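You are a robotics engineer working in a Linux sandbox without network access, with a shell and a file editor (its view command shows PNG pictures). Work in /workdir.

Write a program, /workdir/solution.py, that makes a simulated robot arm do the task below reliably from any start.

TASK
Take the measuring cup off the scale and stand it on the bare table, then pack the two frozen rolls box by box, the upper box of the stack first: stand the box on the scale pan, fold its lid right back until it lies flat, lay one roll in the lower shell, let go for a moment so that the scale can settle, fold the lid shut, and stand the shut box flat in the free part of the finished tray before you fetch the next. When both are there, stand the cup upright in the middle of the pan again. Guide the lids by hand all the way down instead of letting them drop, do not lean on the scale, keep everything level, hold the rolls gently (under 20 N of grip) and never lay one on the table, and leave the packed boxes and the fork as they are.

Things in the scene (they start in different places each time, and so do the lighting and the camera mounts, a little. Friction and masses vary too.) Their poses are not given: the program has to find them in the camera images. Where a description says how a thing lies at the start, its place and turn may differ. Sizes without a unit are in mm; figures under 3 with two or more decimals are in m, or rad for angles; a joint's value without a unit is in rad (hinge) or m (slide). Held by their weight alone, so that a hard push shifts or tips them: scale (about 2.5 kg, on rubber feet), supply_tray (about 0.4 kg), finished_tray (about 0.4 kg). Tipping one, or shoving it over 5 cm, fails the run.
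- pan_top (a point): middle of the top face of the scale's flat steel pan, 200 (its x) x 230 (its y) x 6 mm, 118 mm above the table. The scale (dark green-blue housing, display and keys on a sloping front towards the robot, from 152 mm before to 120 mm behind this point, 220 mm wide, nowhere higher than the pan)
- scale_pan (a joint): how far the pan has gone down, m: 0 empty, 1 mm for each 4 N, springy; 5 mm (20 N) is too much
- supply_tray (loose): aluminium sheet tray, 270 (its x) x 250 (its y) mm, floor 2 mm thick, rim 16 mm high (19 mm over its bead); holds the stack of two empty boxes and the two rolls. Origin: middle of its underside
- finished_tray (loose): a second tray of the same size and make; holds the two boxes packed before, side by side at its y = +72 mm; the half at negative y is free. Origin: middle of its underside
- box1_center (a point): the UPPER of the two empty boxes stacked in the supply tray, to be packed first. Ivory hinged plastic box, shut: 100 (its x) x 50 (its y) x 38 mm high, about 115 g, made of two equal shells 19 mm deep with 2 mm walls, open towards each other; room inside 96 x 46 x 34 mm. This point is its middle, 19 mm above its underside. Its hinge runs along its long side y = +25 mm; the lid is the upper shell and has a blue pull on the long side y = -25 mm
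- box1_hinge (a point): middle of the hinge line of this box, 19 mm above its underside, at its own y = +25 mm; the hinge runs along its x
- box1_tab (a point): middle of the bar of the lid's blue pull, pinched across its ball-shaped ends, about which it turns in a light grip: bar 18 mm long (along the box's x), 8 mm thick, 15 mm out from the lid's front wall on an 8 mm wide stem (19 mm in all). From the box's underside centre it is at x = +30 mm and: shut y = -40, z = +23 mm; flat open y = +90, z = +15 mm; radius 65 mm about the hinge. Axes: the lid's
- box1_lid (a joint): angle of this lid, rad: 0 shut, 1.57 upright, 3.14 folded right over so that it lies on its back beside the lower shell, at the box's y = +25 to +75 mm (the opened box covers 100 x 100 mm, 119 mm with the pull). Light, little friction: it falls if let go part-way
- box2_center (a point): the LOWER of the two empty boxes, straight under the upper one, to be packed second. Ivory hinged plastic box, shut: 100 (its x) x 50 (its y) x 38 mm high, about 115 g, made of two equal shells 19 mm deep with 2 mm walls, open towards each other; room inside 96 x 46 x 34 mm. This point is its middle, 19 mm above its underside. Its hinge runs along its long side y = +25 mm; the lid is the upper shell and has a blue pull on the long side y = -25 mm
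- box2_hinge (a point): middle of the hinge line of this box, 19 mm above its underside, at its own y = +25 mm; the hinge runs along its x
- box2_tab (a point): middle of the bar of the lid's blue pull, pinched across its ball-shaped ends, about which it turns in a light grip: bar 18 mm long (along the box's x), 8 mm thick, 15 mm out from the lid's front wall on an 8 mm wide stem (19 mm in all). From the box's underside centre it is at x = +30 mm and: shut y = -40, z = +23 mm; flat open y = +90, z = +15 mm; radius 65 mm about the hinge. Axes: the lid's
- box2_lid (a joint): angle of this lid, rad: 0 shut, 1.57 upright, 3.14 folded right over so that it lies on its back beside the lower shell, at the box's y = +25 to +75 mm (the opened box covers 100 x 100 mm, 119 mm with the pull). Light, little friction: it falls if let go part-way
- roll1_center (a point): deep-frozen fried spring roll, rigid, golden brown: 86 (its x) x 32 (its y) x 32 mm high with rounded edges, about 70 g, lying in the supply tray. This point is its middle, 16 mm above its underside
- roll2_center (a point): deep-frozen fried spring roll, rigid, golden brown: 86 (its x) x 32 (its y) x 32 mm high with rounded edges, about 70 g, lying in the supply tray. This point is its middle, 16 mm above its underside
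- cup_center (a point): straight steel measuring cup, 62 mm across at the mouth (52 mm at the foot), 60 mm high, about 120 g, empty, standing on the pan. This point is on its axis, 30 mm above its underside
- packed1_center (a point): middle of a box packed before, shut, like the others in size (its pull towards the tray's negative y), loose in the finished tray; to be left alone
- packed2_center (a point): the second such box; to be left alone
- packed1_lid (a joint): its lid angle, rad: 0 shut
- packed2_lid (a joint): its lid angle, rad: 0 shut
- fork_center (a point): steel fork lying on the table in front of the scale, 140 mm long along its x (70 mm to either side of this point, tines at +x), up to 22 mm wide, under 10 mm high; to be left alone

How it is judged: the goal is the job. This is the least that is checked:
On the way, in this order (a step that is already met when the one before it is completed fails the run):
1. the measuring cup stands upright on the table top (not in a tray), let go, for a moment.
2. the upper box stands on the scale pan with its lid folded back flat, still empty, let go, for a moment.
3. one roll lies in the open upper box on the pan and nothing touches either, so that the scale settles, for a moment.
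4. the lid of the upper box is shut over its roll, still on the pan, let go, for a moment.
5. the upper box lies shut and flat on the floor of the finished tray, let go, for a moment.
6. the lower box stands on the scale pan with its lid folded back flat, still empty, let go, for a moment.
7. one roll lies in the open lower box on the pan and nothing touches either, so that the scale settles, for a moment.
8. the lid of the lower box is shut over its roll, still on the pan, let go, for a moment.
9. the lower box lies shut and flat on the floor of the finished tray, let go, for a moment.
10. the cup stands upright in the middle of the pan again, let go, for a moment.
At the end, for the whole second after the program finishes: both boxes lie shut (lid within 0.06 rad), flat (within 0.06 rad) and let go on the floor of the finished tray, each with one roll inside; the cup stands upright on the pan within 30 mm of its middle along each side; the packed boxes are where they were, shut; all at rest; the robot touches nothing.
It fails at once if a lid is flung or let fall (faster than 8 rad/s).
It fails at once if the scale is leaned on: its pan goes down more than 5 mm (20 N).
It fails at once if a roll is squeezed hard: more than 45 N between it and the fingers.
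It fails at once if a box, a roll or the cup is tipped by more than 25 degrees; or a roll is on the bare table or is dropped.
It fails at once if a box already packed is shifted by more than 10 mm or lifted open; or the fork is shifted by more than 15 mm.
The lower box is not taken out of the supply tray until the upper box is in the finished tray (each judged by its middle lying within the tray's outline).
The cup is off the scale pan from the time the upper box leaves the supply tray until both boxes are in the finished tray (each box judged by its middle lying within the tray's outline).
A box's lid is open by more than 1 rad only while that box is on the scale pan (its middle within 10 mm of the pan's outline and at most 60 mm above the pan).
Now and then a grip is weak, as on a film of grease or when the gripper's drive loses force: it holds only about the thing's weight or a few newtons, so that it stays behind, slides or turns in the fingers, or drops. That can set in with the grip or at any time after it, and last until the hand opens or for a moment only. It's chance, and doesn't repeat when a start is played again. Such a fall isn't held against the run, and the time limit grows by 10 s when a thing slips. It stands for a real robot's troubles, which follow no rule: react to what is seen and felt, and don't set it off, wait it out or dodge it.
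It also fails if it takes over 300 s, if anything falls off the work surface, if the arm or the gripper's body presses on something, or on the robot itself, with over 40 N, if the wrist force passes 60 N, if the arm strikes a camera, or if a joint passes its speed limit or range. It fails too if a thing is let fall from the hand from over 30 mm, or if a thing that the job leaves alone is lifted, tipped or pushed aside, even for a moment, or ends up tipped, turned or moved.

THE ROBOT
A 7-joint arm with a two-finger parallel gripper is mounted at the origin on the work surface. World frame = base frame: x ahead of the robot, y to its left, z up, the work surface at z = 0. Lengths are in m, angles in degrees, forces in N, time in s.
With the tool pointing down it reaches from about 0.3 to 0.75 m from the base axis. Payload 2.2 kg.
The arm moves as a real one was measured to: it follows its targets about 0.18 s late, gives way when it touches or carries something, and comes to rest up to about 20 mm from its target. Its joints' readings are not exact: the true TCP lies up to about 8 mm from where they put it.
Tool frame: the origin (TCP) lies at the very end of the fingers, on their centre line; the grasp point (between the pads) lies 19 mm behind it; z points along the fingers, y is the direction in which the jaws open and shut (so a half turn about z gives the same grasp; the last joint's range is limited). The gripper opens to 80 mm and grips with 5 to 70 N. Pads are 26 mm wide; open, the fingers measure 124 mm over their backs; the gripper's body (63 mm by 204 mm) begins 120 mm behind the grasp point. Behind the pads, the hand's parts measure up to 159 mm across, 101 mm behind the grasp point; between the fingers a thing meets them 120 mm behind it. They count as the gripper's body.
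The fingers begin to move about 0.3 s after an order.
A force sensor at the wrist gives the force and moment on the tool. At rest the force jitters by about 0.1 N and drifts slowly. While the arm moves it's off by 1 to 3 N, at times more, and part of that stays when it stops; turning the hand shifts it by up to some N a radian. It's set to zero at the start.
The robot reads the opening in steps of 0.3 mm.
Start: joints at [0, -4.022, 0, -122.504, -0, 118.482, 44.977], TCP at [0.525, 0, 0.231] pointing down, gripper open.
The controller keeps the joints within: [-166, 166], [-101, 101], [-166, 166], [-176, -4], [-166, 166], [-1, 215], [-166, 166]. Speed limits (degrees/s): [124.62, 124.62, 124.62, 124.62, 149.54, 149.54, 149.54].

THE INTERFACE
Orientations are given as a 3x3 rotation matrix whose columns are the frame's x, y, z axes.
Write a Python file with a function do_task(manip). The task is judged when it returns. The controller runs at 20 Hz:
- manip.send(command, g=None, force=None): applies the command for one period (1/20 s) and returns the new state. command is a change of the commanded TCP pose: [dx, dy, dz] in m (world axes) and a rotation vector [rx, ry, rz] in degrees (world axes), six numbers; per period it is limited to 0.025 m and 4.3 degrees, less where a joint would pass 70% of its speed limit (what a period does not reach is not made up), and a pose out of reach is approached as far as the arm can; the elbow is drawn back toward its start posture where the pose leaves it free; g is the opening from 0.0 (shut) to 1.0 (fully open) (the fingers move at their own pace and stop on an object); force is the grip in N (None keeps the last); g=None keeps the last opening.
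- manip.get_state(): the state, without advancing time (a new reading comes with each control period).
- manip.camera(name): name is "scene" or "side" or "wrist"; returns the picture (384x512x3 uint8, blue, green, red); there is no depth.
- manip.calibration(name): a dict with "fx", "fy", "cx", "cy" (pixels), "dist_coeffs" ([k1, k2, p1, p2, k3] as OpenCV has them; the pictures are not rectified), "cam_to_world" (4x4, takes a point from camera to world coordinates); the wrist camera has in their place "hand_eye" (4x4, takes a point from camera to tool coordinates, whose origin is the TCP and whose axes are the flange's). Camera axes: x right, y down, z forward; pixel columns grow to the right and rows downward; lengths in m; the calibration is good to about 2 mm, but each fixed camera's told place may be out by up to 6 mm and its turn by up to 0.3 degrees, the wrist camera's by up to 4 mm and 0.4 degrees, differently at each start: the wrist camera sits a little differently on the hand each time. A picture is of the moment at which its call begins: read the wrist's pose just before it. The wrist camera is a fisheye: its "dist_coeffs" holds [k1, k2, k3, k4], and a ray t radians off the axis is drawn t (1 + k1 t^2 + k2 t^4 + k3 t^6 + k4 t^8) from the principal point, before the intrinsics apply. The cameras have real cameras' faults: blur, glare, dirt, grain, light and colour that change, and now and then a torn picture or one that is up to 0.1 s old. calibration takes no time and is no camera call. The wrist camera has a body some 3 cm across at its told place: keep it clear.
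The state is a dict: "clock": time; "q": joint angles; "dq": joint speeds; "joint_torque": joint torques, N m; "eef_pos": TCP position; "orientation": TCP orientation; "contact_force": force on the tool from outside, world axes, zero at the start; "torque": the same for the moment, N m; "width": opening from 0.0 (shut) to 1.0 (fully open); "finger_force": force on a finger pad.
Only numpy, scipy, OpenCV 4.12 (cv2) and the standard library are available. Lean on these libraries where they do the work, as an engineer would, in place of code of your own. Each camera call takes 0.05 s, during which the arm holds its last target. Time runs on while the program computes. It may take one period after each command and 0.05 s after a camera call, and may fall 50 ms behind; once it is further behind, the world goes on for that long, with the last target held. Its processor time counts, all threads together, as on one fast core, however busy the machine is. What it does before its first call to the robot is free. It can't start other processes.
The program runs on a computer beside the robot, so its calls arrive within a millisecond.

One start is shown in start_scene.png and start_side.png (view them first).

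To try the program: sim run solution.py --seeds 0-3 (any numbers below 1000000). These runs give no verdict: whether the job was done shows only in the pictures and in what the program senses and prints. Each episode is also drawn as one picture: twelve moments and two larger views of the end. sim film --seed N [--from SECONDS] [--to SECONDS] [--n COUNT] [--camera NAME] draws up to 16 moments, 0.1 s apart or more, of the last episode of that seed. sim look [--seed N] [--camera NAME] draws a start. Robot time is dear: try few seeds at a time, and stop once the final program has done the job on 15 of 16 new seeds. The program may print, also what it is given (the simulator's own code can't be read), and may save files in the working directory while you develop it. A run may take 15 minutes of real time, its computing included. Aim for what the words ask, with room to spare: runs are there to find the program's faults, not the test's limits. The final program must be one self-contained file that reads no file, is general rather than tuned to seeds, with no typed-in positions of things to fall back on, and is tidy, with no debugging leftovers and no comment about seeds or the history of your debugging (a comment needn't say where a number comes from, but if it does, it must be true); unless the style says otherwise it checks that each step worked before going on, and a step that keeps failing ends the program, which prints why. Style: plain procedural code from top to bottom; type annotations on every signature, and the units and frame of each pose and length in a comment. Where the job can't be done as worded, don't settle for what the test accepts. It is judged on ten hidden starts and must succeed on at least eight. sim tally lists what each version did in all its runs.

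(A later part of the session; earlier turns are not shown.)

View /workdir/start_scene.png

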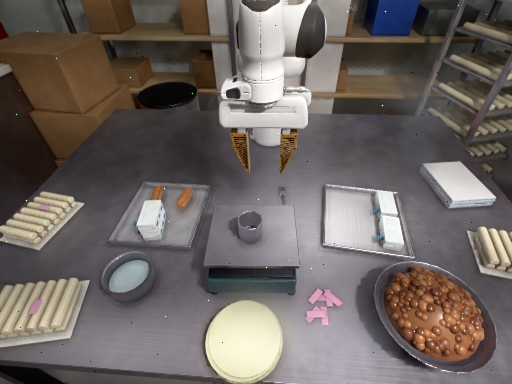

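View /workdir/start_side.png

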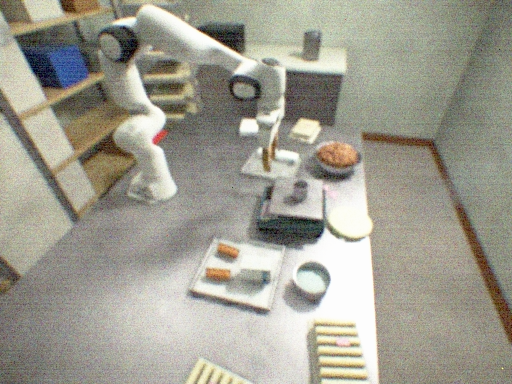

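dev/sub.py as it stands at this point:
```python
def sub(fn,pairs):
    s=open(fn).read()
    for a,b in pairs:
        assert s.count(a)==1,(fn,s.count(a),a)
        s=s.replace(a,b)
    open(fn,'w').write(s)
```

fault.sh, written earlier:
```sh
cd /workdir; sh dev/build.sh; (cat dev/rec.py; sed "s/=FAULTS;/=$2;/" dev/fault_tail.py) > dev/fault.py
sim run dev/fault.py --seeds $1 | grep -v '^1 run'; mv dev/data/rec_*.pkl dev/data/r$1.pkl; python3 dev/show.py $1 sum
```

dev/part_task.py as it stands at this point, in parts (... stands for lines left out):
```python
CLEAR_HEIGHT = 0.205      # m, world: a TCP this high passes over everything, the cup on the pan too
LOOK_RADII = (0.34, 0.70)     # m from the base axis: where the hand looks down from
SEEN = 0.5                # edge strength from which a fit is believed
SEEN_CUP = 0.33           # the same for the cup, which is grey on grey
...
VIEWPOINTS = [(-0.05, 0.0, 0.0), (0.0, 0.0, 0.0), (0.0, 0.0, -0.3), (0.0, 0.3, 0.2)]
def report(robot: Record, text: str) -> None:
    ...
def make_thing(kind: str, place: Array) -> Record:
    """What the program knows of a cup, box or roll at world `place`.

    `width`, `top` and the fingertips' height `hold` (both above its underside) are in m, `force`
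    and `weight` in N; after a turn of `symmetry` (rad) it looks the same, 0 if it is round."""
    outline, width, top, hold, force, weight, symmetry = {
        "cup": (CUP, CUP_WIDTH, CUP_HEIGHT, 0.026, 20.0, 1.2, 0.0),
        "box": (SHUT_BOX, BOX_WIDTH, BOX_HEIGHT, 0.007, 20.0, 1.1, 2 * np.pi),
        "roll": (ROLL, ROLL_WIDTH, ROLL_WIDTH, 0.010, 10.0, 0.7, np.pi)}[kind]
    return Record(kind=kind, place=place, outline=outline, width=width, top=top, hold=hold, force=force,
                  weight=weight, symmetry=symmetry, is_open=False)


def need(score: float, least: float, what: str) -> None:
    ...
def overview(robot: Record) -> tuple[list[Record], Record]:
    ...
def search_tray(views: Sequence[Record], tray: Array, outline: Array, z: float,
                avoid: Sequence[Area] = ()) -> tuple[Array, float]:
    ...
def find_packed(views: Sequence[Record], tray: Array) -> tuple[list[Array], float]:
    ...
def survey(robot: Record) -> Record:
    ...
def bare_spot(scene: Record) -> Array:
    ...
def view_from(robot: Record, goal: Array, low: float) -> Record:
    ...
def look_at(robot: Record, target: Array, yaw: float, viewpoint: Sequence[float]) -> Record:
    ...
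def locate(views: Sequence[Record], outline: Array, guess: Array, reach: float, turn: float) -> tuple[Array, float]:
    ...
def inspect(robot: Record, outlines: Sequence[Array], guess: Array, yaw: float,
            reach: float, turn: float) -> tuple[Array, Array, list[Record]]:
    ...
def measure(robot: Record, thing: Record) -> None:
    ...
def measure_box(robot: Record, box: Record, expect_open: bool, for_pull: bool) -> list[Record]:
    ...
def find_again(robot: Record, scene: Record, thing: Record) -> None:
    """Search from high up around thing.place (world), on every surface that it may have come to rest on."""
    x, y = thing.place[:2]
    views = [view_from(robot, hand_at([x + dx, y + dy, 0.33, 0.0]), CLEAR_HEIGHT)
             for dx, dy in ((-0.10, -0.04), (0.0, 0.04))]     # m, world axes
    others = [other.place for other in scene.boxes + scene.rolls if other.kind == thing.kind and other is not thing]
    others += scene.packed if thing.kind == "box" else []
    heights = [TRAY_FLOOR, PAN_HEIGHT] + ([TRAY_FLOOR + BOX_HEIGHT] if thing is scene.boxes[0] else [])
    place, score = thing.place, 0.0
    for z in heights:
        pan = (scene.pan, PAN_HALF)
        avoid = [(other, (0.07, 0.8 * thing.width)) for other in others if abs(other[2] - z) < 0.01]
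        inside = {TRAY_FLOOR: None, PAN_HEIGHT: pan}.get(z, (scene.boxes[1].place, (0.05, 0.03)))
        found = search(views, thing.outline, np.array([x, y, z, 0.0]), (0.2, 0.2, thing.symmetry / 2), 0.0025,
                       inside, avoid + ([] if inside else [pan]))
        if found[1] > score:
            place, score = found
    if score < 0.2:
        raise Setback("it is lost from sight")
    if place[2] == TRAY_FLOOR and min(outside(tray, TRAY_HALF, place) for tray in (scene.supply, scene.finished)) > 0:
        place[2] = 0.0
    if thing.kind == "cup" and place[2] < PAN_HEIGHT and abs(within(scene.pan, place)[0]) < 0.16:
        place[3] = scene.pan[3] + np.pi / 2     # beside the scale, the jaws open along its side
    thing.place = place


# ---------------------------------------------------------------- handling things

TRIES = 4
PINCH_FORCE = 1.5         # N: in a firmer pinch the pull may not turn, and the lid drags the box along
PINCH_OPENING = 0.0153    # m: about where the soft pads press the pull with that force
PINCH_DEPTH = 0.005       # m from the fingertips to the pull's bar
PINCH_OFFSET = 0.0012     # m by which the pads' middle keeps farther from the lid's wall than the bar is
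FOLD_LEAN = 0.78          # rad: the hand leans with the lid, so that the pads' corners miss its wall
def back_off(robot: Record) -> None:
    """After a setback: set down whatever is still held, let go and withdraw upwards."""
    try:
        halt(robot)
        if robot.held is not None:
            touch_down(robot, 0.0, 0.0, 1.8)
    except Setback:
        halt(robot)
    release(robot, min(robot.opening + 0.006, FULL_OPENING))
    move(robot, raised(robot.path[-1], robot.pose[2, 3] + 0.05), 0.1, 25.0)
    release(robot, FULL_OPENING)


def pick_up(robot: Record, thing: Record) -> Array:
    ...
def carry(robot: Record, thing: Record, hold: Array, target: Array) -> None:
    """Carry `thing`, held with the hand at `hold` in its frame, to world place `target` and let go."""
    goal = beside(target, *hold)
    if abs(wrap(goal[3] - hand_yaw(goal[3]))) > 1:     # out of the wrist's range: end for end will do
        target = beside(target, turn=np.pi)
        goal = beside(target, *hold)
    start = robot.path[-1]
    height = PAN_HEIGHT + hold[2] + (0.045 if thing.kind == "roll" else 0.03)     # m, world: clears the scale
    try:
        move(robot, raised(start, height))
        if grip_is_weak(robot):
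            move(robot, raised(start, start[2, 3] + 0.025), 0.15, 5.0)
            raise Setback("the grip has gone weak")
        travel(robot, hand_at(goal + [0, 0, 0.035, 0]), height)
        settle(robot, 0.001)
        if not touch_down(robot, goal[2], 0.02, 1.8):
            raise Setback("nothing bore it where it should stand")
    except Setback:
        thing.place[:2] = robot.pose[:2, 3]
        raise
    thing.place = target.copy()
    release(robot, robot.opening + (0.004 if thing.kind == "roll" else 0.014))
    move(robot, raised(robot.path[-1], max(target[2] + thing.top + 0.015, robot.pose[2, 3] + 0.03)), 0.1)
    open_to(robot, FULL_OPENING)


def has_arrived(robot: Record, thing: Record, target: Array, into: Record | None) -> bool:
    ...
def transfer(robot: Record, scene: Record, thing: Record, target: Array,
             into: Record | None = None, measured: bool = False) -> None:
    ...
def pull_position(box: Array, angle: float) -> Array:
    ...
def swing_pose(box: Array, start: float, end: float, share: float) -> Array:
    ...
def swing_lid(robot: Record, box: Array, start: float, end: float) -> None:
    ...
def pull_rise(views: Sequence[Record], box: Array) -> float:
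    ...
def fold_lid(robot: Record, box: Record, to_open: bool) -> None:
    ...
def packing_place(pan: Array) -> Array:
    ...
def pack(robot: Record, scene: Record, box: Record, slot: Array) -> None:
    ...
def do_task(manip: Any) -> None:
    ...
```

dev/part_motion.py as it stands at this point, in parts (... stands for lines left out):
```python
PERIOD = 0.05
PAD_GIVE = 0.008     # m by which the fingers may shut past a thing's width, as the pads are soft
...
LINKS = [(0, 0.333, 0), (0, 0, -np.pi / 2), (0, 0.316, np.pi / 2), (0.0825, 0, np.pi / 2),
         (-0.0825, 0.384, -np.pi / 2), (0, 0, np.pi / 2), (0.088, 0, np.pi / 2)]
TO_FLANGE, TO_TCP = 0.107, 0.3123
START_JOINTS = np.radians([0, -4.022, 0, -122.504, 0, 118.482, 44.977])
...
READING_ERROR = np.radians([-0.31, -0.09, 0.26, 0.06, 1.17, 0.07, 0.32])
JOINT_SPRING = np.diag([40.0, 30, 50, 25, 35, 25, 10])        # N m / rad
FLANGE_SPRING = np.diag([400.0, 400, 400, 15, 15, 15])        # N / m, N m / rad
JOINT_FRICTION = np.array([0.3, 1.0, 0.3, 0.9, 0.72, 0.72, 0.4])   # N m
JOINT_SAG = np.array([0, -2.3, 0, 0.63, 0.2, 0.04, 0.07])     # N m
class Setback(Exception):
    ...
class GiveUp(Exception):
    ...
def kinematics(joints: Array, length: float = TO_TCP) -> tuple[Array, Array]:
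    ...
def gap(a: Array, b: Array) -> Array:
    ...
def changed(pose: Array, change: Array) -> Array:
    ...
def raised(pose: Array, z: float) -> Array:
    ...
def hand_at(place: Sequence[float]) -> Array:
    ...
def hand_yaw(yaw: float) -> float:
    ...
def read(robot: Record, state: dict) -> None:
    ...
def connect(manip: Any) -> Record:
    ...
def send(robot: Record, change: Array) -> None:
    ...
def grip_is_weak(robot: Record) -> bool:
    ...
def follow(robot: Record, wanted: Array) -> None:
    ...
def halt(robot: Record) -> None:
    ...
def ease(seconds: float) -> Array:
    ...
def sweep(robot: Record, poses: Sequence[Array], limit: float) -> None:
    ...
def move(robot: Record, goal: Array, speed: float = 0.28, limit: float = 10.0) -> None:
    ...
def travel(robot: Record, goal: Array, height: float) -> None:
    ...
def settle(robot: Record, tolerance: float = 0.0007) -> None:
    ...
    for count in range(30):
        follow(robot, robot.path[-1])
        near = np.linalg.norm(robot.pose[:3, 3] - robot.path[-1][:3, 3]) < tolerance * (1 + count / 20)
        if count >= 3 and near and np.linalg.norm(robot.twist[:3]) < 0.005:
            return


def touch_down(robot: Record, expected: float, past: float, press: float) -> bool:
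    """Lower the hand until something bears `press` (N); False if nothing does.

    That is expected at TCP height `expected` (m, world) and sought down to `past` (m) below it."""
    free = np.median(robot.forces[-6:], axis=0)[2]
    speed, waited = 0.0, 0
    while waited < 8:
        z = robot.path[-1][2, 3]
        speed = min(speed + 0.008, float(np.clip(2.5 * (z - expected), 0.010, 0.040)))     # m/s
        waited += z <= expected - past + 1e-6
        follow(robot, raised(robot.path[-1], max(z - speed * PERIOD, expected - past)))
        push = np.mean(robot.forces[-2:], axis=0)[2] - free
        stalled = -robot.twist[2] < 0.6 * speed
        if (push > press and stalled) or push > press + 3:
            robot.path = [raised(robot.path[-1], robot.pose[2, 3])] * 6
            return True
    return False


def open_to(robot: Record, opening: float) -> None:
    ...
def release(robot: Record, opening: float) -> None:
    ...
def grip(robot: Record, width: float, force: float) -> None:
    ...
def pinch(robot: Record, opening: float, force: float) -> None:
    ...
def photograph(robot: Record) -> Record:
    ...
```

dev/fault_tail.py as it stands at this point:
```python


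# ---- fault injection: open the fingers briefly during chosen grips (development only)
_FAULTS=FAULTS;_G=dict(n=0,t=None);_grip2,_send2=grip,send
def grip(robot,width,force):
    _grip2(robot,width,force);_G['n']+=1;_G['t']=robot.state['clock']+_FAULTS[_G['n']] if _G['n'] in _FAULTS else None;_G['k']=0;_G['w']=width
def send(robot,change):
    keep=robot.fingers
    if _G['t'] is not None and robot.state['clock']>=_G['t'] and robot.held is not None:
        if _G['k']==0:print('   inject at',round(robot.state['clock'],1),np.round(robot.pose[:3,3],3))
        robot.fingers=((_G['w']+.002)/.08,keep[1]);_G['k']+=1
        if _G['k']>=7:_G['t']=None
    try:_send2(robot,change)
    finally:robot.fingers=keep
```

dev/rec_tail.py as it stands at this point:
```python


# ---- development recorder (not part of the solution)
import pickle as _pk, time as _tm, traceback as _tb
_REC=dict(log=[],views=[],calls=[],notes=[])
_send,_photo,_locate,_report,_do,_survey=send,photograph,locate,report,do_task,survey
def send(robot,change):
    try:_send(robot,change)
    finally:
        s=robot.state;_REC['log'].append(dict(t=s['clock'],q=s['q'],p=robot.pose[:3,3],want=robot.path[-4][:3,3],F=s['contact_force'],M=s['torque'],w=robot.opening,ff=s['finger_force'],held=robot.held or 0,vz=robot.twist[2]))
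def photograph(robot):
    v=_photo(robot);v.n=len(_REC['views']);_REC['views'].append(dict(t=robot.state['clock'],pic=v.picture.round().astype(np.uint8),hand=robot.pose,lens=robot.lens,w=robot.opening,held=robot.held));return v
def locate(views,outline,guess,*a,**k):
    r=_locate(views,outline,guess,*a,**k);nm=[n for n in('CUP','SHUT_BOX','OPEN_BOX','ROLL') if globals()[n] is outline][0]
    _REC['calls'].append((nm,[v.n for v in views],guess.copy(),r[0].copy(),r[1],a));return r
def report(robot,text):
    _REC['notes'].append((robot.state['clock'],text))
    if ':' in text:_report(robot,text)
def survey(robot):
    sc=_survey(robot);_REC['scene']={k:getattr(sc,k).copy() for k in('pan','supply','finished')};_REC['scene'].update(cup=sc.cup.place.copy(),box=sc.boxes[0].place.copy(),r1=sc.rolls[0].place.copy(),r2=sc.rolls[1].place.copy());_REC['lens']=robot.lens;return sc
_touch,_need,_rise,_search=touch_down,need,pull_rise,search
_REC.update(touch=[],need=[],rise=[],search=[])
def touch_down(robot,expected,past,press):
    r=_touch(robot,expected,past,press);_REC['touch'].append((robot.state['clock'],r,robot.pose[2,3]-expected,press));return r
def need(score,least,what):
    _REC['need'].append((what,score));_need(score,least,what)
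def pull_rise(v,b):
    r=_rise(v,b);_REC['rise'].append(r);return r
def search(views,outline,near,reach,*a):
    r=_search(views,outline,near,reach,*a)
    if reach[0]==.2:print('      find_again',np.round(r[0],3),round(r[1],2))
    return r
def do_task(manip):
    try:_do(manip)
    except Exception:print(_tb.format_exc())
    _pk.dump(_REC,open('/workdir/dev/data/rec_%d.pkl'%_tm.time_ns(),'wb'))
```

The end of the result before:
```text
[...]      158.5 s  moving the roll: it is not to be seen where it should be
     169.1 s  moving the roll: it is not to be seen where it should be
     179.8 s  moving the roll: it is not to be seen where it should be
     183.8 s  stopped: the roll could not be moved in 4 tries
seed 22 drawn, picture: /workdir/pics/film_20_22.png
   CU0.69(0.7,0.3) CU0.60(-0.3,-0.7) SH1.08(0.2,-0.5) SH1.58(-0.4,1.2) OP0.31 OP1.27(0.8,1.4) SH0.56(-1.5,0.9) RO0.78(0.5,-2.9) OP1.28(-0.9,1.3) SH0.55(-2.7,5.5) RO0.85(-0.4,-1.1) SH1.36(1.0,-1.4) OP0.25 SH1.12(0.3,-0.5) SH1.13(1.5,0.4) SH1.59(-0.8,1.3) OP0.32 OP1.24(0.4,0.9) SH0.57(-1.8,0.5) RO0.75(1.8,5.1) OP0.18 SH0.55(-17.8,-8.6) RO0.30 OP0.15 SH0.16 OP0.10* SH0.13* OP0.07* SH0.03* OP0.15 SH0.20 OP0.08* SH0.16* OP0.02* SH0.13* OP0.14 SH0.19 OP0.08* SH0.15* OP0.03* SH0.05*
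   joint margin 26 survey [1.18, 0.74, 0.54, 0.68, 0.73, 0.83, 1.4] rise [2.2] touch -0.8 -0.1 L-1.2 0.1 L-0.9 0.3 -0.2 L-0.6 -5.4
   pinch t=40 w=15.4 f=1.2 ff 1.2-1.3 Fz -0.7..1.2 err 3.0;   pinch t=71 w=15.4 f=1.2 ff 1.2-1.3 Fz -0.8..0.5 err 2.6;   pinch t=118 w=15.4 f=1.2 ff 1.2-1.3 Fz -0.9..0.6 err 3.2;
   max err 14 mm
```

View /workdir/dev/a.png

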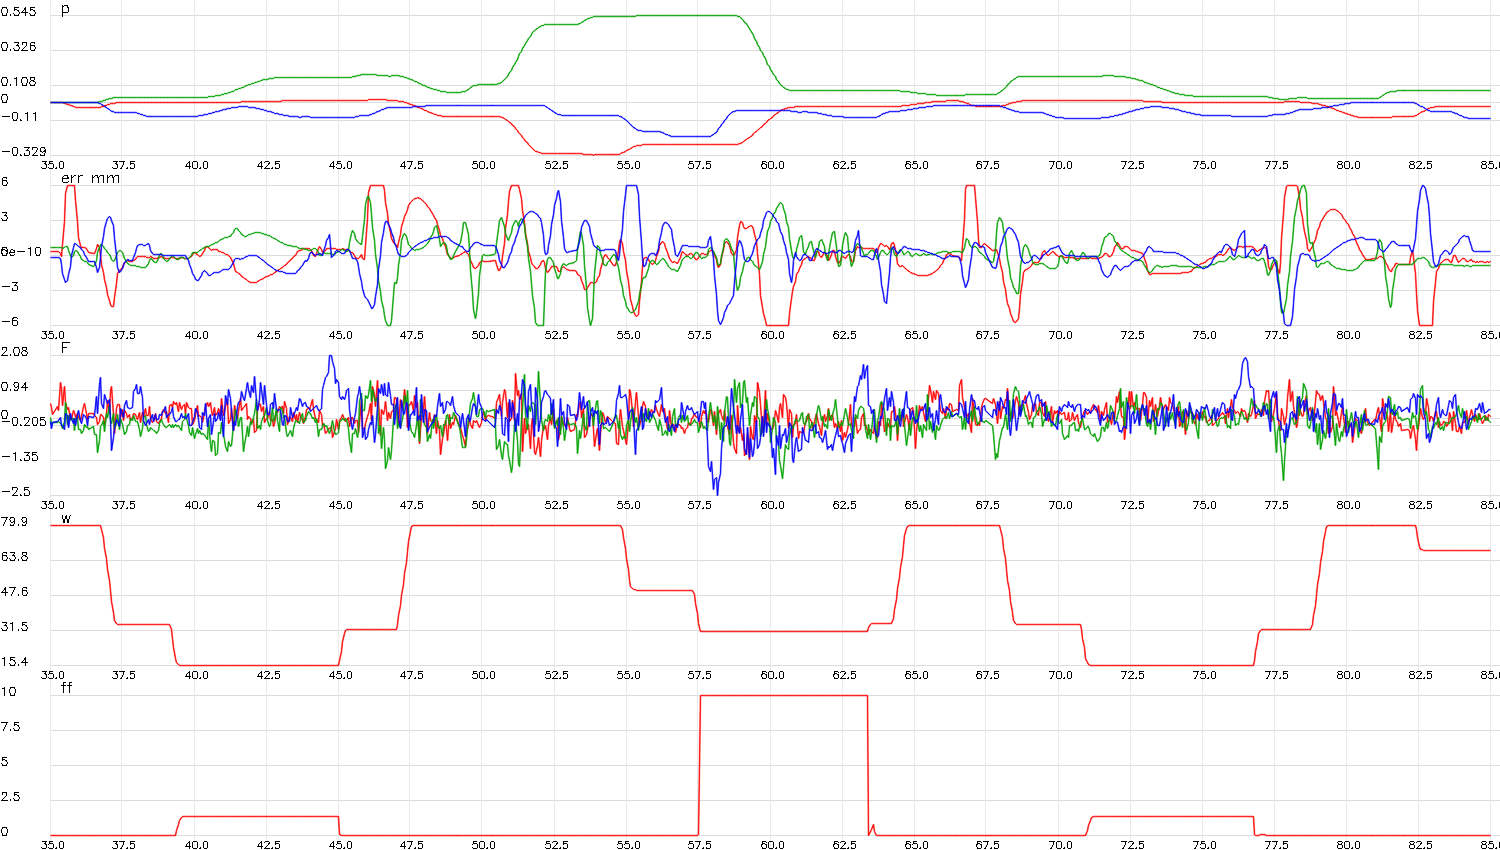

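```bash
cd /workdir; python3 dev/show.py 22 plot 132 147; cp $(sim film --seed 22 --from 140 --to 145.5 --n 12 --camera wrist | awk '{print $2}') dev/b.png; python3 dev/show.py 22 views 125 160
```

View /workdir/dev/a.png

View /workdir/dev/b.png

View /workdir/dev/c.png

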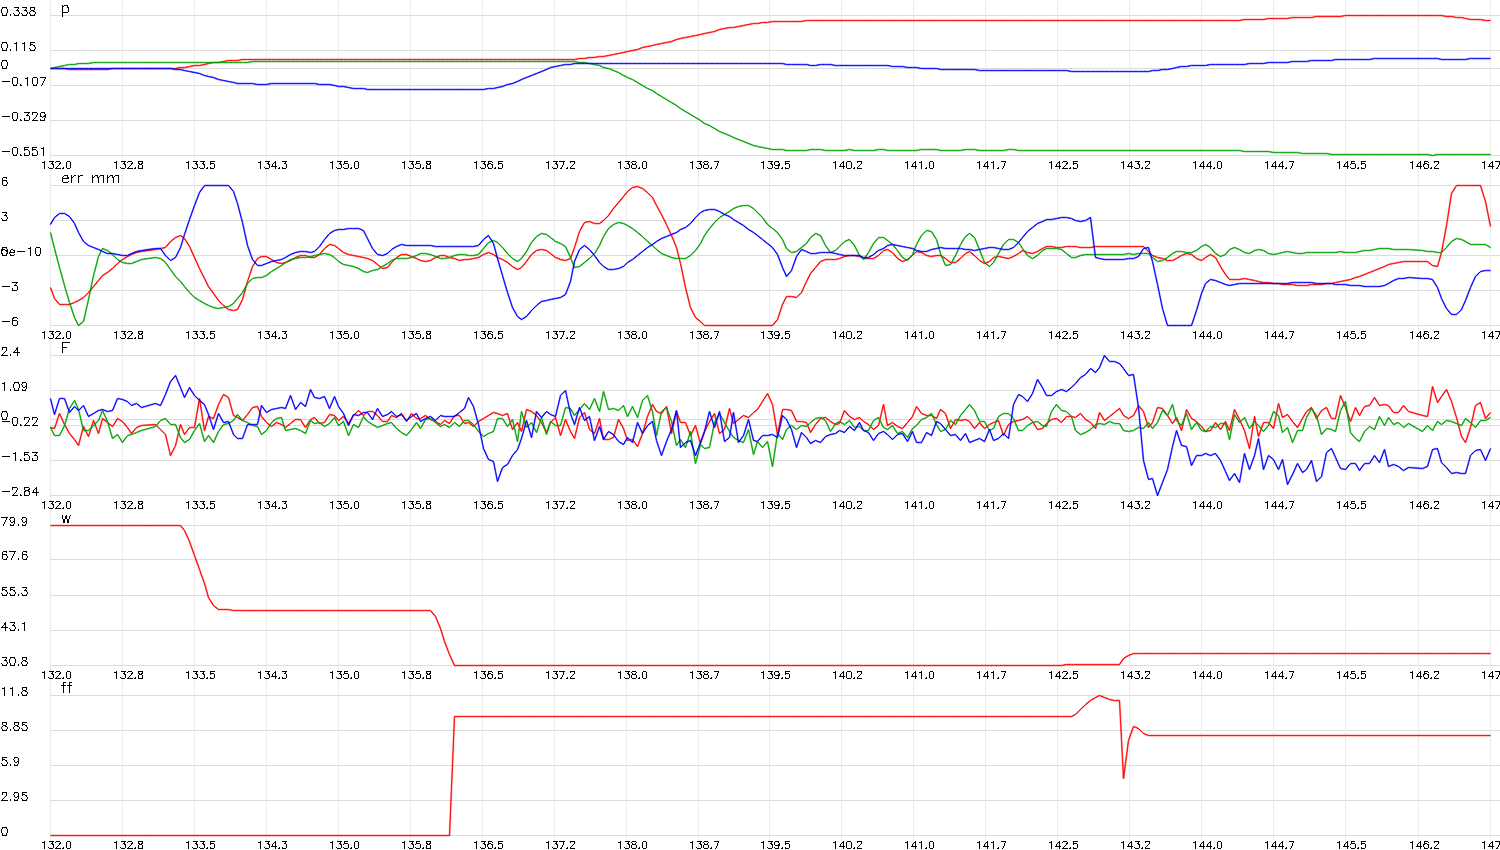

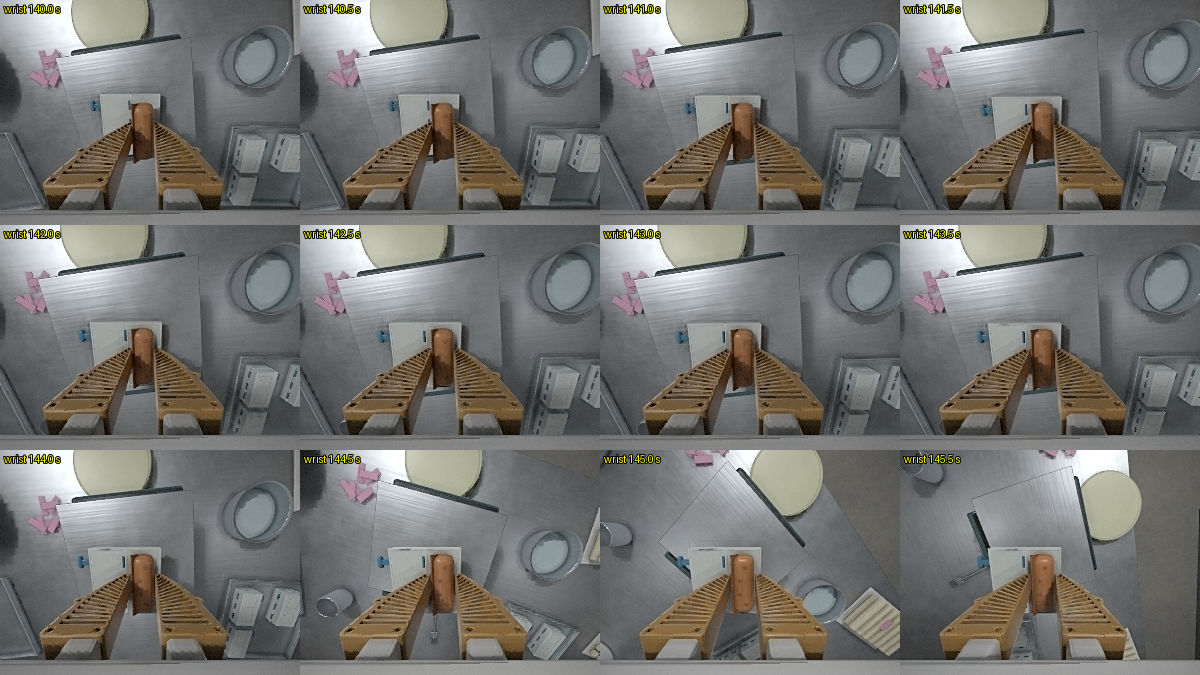

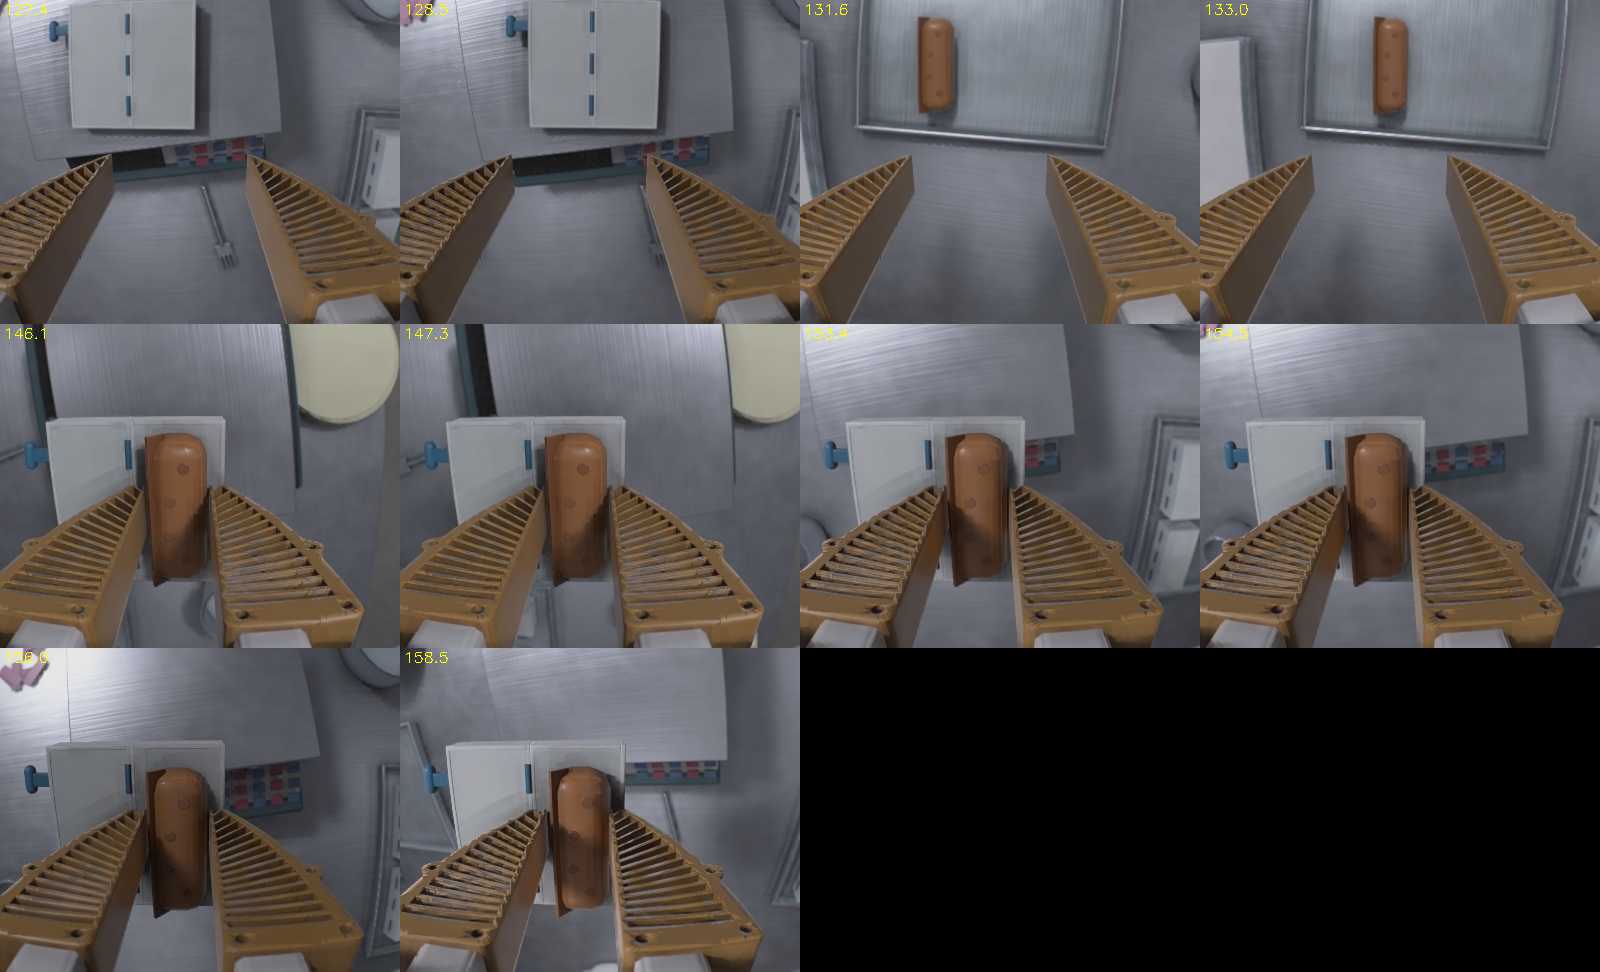

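```bash
cd /workdir; python3 - <<'E'
import pickle,numpy as np
np.set_printoptions(precision=2,suppress=True,linewidth=200)
R=pickle.load(open('dev/data/r22.pkl','rb'));X=[s for s in R['log'] if 139.8<s['t']<141.3];q0=X[0]['q']
for s in X:print(round(s['t'],2),s['q']-q0,(s['p']-s['want'])*1e3)
for sd in (20,0,8,11,22):
    L=pickle.load(open(f'dev/data/r{sd}.pkl','rb'))['log']
    for i in range(1,len(L)-30):
        if L[i-1]['held'] and not L[i]['held'] and .029<L[i-1]['w']<.033:print(sd,round(L[i]['t']),'z %.1f'%(L[i]['p'][2]*1e3-118),np.array([s['ff'] for s in L[i+5:i+16]]),round(L[i+12]['w']*1e3,1))
E
```

```text
139.82 [0. 0. 0. 0. 0. 0. 0.] [-3.23  0.61  0.51]
139.87 [-0.22  0.03  0.26  0.   -0.    0.18 -0.  ] [-2.31  1.02  0.28]
139.92 [-0.42  0.07  0.51  0.06  0.    0.25  0.  ] [-1.62  1.48  0.16]
139.97 [-0.59  0.12  0.72  0.16 -0.    0.25 -0.  ] [-1.05  1.85  0.15]
140.02 [-0.74  0.17  0.89  0.25 -0.12  0.25  0.  ] [-0.6   1.67  0.21]
140.07 [-0.87  0.19  1.04  0.31 -0.4   0.25  0.  ] [-0.42  0.84  0.25]
140.12 [-1.    0.2   1.2   0.34 -0.64  0.25  0.  ] [-0.43  0.22  0.24]
140.17 [-1.17  0.2   1.39  0.35 -0.68  0.25  0.  ] [-0.37  0.37  0.17]
140.22 [-1.4   0.2   1.65  0.36 -0.68  0.25  0.  ] [-0.27  0.77  0.06]
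140.27 [-1.65  0.2   1.93  0.38 -0.68  0.25  0.  ] [-0.14  1.15 -0.02]
140.32 [-1.86  0.2   2.15  0.4  -0.69  0.25  0.09] [-0.02  1.31 -0.04]
140.37 [-2.    0.2   2.3   0.42 -0.84  0.25  0.28] [-0.02  0.84 -0.04]
140.42 [-2.11  0.2   2.43  0.43 -1.13  0.25  0.5 ] [-0.16 -0.05 -0.07]
140.47 [-2.22  0.21  2.58  0.43 -1.34  0.25  0.61] [-0.3  -0.42 -0.25]
140.52 [-2.43  0.22  2.84  0.43 -1.35  0.25  0.61] [-0.31  0.2  -0.22]
140.57 [-2.75  0.25  3.22  0.43 -1.35  0.26  0.61] [-0.3   0.98  0.02]
140.62 [-3.09  0.29  3.61  0.39 -1.35  0.39  0.61] [-0.    1.47  0.35]
140.67 [-3.38  0.33  3.91  0.26 -1.35  0.68  0.61] [0.39 1.49 0.6 ]
140.72 [-3.59  0.39  4.11  0.09 -1.35  0.97  0.61] [0.45 1.23 0.85]
140.77 [-3.73  0.47  4.24 -0.08 -1.36  1.21  0.61] [0.2  0.89 0.89]
140.82 [-3.83  0.58  4.34 -0.2  -1.47  1.38  0.61] [-0.28  0.37  0.82]
140.87 [-3.9   0.71  4.43 -0.31 -1.66  1.57  0.65] [-0.56 -0.19  0.75]
140.92 [-3.97  0.85  4.55 -0.42 -1.81  1.84  0.77] [-0.4  -0.43  0.68]
140.97 [-4.08  0.98  4.72 -0.53 -1.81  2.15  0.9 ] [-0.01  0.09  0.55]
141.02 [-4.26  1.11  4.98 -0.66 -1.81  2.44  0.92] [0.26 0.86 0.38]
141.07 [-4.51  1.23  5.3  -0.77 -1.81  2.65  0.92] [0.2  1.63 0.3 ]
141.12 [-4.75  1.33  5.58 -0.85 -1.81  2.79  0.92] [-0.04  2.07  0.34]
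141.17 [-4.93  1.42  5.76 -0.93 -1.82  2.95  0.92] [-0.13  2.04  0.44]
141.22 [-5.05  1.5   5.86 -1.02 -1.91  3.16  0.92] [-0.04  1.36  0.54]
141.27 [-5.11  1.57  5.91 -1.1  -2.13  3.35  0.99] [-0.06  0.17  0.61]
20 66 z 11.9 [12.    0.21  0.2   0.21  0.24  0.04  0.    0.    0.    0.    0.  ] 34.5
20 143 z 11.5 [12.18  0.3   0.27  0.64  1.07  0.27  0.    0.    0.    0.    0.  ] 34.8
0 62 z 11.7 [12.    0.    0.18  0.84  1.36  0.51  0.    0.    0.    0.    0.  ] 34.8
0 135 z 11.6 [12.    0.    0.32  0.98  1.46  0.44  0.    0.    0.    0.    0.  ] 34.8
8 61 z 12.0 [12.    0.    0.01  0.6   0.91  0.25  0.    0.    0.    0.    0.  ] 34.8
8 135 z 12.1 [12.    0.    0.09  0.57  0.92  0.22  0.    0.    0.    0.    0.  ] 34.8
11 63 z 10.6 [12.    0.45  1.82  3.99  4.31  1.54  0.    0.    0.    0.    0.  ] 34.8
11 139 z 9.3 [11.98  1.66  8.29  9.83  9.19  3.75  0.    0.    0.    0.    0.  ] 34.8
22 63 z 12.7 [10.    0.    0.28  0.41  0.74  0.24  0.    0.    0.    0.    0.  ] 34.8
22 143 z 7.1 [11.36  4.76  8.    9.12  8.99  8.51  8.41  8.39  8.38  8.39  8.39] 34.8
```

```bash
cd /workdir; PYTHONPATH=dev python3 - <<'E'
from sub import sub
sub('dev/part_task.py',[
("ROLL_WIDTH, ROLL_WIDTH, 0.010,","ROLL_WIDTH, ROLL_WIDTH, 0.0135,"),
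('''        if not touch_down(robot, goal[2], 0.02, 1.8):
            raise''','''        if thing.kind == "roll":
            touch_down(robot, goal[2], goal[2] - target[2] - SHELL_STOP, 1.4)
        elif not touch_down(robot, goal[2], 0.012, 1.8):
            raise'''),
('''    release(robot, robot.opening + (0.004 if thing.kind == "roll" else 0.014))
''','''    release(robot, ROLL_WIDTH + 0.002 if thing.kind == "roll" else thing.width + 0.012)
    if thing.kind == "roll" and robot.state["finger_force"] > 1.0:     # the fingers' backs press on the shell
        release(robot, ROLL_WIDTH + 0.0005)
'''),
("TRIES = 4\n","TRIES = 4\nSHELL_STOP = 0.0115       # m above the shell's floor: any deeper, the tapering fingers wedge between its walls\n"),
("            touch_down(robot, 0.0, 0.0, 1.8)\n","            touch_down(robot, 0.0, 0.0, 1.4)\n"),
])
E
sed -i 's/^def touch_down(robot: Record, expected: float, past: float, press: float)/&/' dev/part_motion.py
sh dev/fault.sh 1 "{1:0.15,3:0.6,5:1.05}"
```

```text
seed 1: ran (82.68 s, 1.23 s of it while the program computed)
  peaks (forces smoothed over 0.04 s; joint_speed as a share of its limit): {'wrist_N': 6.91, 'joint_speed': 0.46}
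  printed:
       inject at 10.4 [0.649 0.011 0.145]
      11.2 s  moving the cup: it slipped out of the fingers
          find_again [0.789 0.129 0.002 0.   ] 0.32
          find_again [ 0.642 -0.023  0.118  0.   ] 0.75
       inject at 39.9 [ 0.553 -0.359  0.112]
      40.7 s  moving the box: it slipped out of the fingers
          find_again [ 0.43  -0.299  0.002  0.137] 0.47
          find_again [ 0.715 -0.051  0.118  1.707] 0.33
          find_again [ 0.558 -0.344  0.04  -0.205] 0.48
      54.2 s  moving the box: the fingers shut to 1 mm, not 50 mm
          find_again [ 0.428 -0.399  0.002 -0.137] 0.45
          find_again [ 0.548 -0.357  0.118  0.   ] -inf
          find_again [ 0.553 -0.354  0.04  -0.205] 0.47
      66.7 s  moving the box: the fingers shut to 1 mm, not 50 mm
          find_again [ 4.280e-01 -3.480e-01  2.000e-03  3.073e+00] 0.43
          find_again [ 0.548 -0.358  0.118  0.   ] -inf
          find_again [ 0.553 -0.356  0.04  -0.205] 0.48
      79.1 s  moving the box: the fingers shut to 1 mm, not 50 mm
      81.4 s  stopped: the box could not be moved in 4 tries
seed 1 drawn, picture: /workdir/pics/film_21_1.png
  grip odd 10.3-11.2 ff 0.0 20.0 w 53.2 63.9 n low 10 first [10.7]
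  grip odd 39.3-40.7 ff 0.0 20.0 w 41.2 52.1 n low 10 first [40.2]
   CU0.76(-0.1,0.2) CU0.74(0.5,0.5) CU0.53(0.2,-1.1) SH1.04(0.7,-1.2) SH0.51(-7.0,-15.1) SH0.53(-4.7,-4.7) SH0.54(-4.4,-3.5)
   joint margin 16 survey [1.41, 0.72, 0.61, 0.7, 0.73, 0.71, 1.69] rise [] touch -1.1

   max err 54 mm
```

```bash
cd /workdir; python3 dev/show.py 1 views 10 60; python3 dev/show.py 1 plot 38 46
```

View /workdir/dev/c.png

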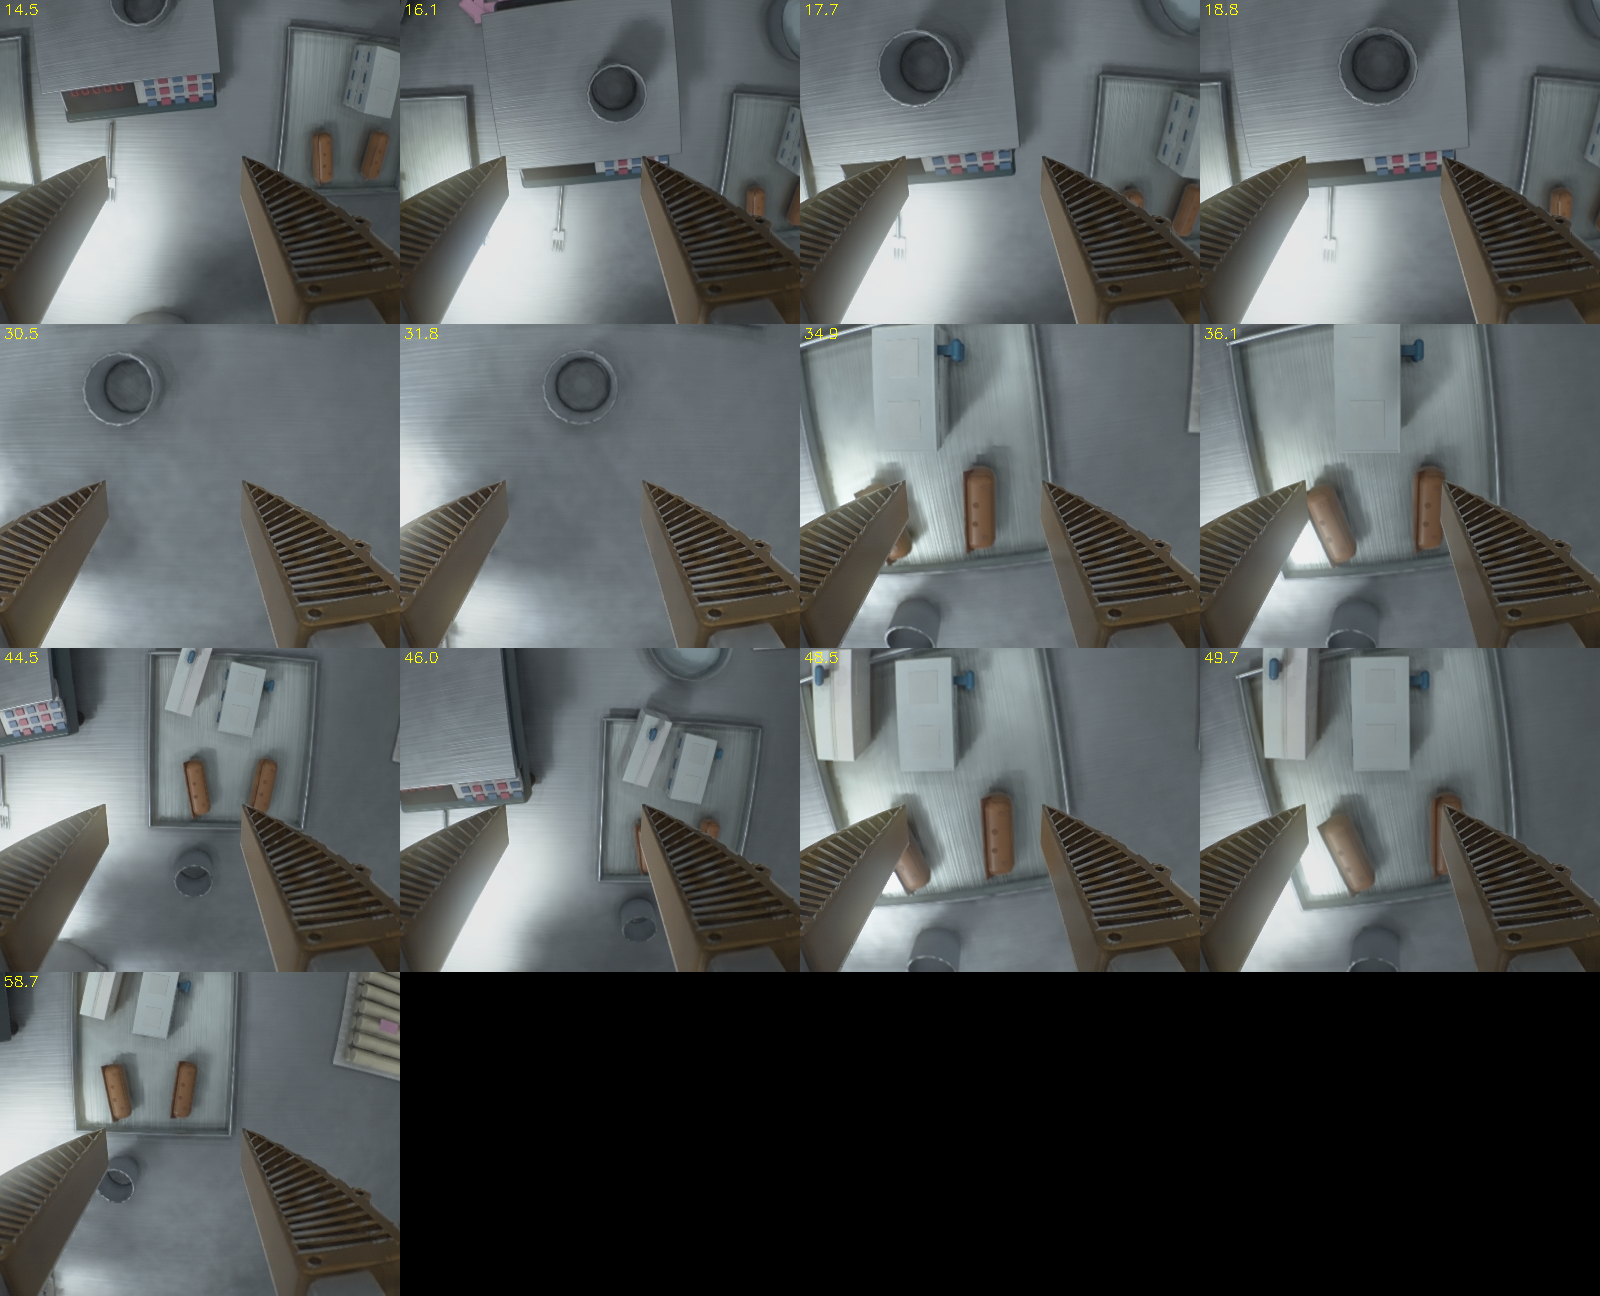

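```bash
cd /workdir; PYTHONPATH=dev python3 - <<'E'
from sub import sub
s=open('dev/part_task.py').read()
a=s.index("    heights = [TRAY_FLOOR, PAN_HEIGHT]");b=s.index("    if place[2] == TRAY_FLOOR and min(")
s=s[:a]+'''    pan = (scene.pan, PAN_HALF)
    surfaces = [(TRAY_FLOOR, None, [pan]), (PAN_HEIGHT, pan, [])]     # height, area it lies in, areas it does not
    if thing is scene.boxes[0]:
        surfaces.append((TRAY_FLOOR + BOX_HEIGHT, (scene.boxes[1].place, (0.05, 0.025)), []))
    place, strength = thing.place, 0.0
    for z, inside, avoid in surfaces:
        avoid += [(other, (0.07, 0.8 * thing.width)) for other in others if abs(other[2] - z) < 0.01]
        for _ in range(2):     # the two best candidates
            found, score = search(views, thing.outline, np.array([x, y, z, 0.0]), (0.2, 0.2, thing.symmetry / 2),
                                  0.0025, inside, avoid)
            if score > 0:
                avoid.append((found, (0.02, 0.02)))
                found, score = locate(views, thing.outline, found, 0.003, 0.06 if thing.symmetry else 0.0)
                if score > strength:
                    place, strength = found, score
    if strength < 0.25:
        raise Setback("it is lost from sight")
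'''+s[b:]
open('dev/part_task.py','w').write(s)
s=open('dev/fault_tail.py').read()
s+='''_pinch2=pinch;_P=dict(n=0)
def pinch(robot,o,f):
    _pinch2(robot,o,f);_P['n']+=1;k='p%d'%_P['n']
    if k in _FAULTS:_G.update(t=robot.state['clock']+_FAULTS[k],k=0,w=.022,lid=True)
'''
s=s.replace("and robot.held is not None:","and (robot.held is not None or _G.get('lid')):").replace("if _G['k']>=7:_G['t']=None","if _G['k']>=7:_G['t']=None;_G['lid']=False")
open('dev/fault_tail.py','w').write(s)
sub('dev/rec_tail.py',[("    if reach[0]==.2:print('      find_again',np.round(r[0],3),round(r[1],2))\n",""),("    _REC['calls'].append(","    if a[0]==.003:print('      candidate',np.round(r[0],3).tolist(),round(r[1],2))\n    _REC['calls'].append(")])
E
sh dev/fault.sh 1 "{2:0.0,'p1':0.9,4:1.0,5:3.0,'p3':2.4}"
```

```text
seed 1: ran (188.42 s, 2.48 s of it while the program computed)
  peaks (forces smoothed over 0.04 s; joint_speed as a share of its limit): {'wrist_N': 18.6, 'joint_speed': 0.54}
  printed:
       inject at 27.2 [ 0.551 -0.358  0.047]
      28.0 s  moving the box: it slipped out of the fingers
          candidate [0.43, -0.403, 0.002, -0.128] 0.21
          candidate [0.428, -0.351, 0.002, 3.045] 0.19
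          candidate [0.551, -0.357, 0.04, -0.162] 1.33
          candidate [0.57, -0.36, 0.04, 2.969] 0.62
       inject at 53.6 [ 0.652 -0.049  0.153]
      63.7 s  folding the lid: it has not gone over
       inject at 90.9 [ 0.42  -0.288  0.172]
      91.8 s  moving the roll: it slipped out of the fingers
          candidate [0.458, -0.277, 0.002, 0.046] 0.91
          candidate [0.474, -0.277, 0.002, -0.017] 0.52
          candidate [0.67, 0.036, 0.118, -1.035] 0.25
          candidate [0.546, 0.022, 0.118, -1.501] 0.22
     107.2 s  moving the roll: it slipped out of the fingers
          candidate [0.463, -0.277, 0.002, 0.047] 1.02
          candidate [0.445, -0.278, 0.002, 0.035] 0.57
          candidate [0.572, -0.073, 0.118, 1.144] 0.26
          candidate [0.561, -0.09, 0.118, -0.955] 0.23
       inject at 139.0 [0.647 0.008 0.197]
     151.6 s  folding the lid: it is not to be seen where it should be
     164.5 s  folding the lid: it is not to be seen where it should be
     176.9 s  folding the lid: it is not to be seen where it should be
     185.4 s  folding the lid: it is not to be seen where it should be
     187.1 s  stopped: the lid could not be folded in 4 tries
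seed 1 drawn, picture: /workdir/pics/film_22_1.png
  grip odd 10.2-15.7 ff 10.6 20.0 w 58.9 59.7 n low 2 first [12.7]
  grip odd 27.2-28.0 ff 0.0 20.0 w 41.2 52.1 n low 10 first [27.5]
  grip odd 90.0-91.7 ff 0.0 10.0 w 23.3 33.9 n low 10 first [91.3]
  grip odd 106.9-107.2 ff 10.0 10.0 w 29.1 30.5 n low 0 first []
   CU0.76(0.0,0.0) CU0.56(0.1,-1.3) SH1.03(0.7,-1.3) SH0.21 SH0.19 SH1.33(-1.7,1.1) SH0.62(2.4,-0.1) SH1.06(-0.1,0.0) SH1.52(0.2,-0.8) OP0.28 OP0.27 SH1.51(-0.4,3.2) SH1.52(-0.3,-1.0) OP0.29 OP1.33(-0.7,2.4) SH0.49 RO0.75(-0.5,0.3) OP1.35(0.0,-0.1) SH0.47 RO0.91(1.5,-1.1) RO0.52(-2.5,-1.5) RO0.25 RO0.22 RO0.90(0.4,1.6) OP1.29(-0.1,0.1) SH0.45 RO1.02(-0.9,0.3) RO0.57(1.3,-0.5) RO0.26 RO0.23 RO0.93(-0.3,0.5) OP1.20(-0.3,-0.8) SH0.23 RO0.94(0.4,-1.9) SH0.42 OP0.08 SH0.31* OP0.21* SH0.22* OP0.19* OP0.28 SH0.77(1.2,13.8) SH0.37 OP0.11 SH0.28* OP0.07* SH0.20* OP0.18* OP0.29 SH0.57(-0.1,0.2) SH0.38 OP0.06 SH0.29* OP0.08* SH0.19* OP0.07* OP0.28 SH0.42 OP0.23* SH0.26* OP0.15* SH0.35*
   joint margin 17 survey [1.41, 0.72, 0.61, 0.7, 0.73, 0.71, 1.69] rise [] touch 1.0 -0.5 L-3.3! L-0.2 L-0.1 L-3.2!
   pinch t=53 w=15.1 f=1.2 ff 0.0-1.2 Fz -0.9..0.6 err 2.7;   pinch t=72 w=15.1 f=1.2 ff 1.2-1.2 Fz -1.0..1.0 err 3.0;   pinch t=137 w=15.1 f=1.2 ff 0.0-1.2 Fz -0.7..1.1 err 2.9;
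   max err 44 mm
```

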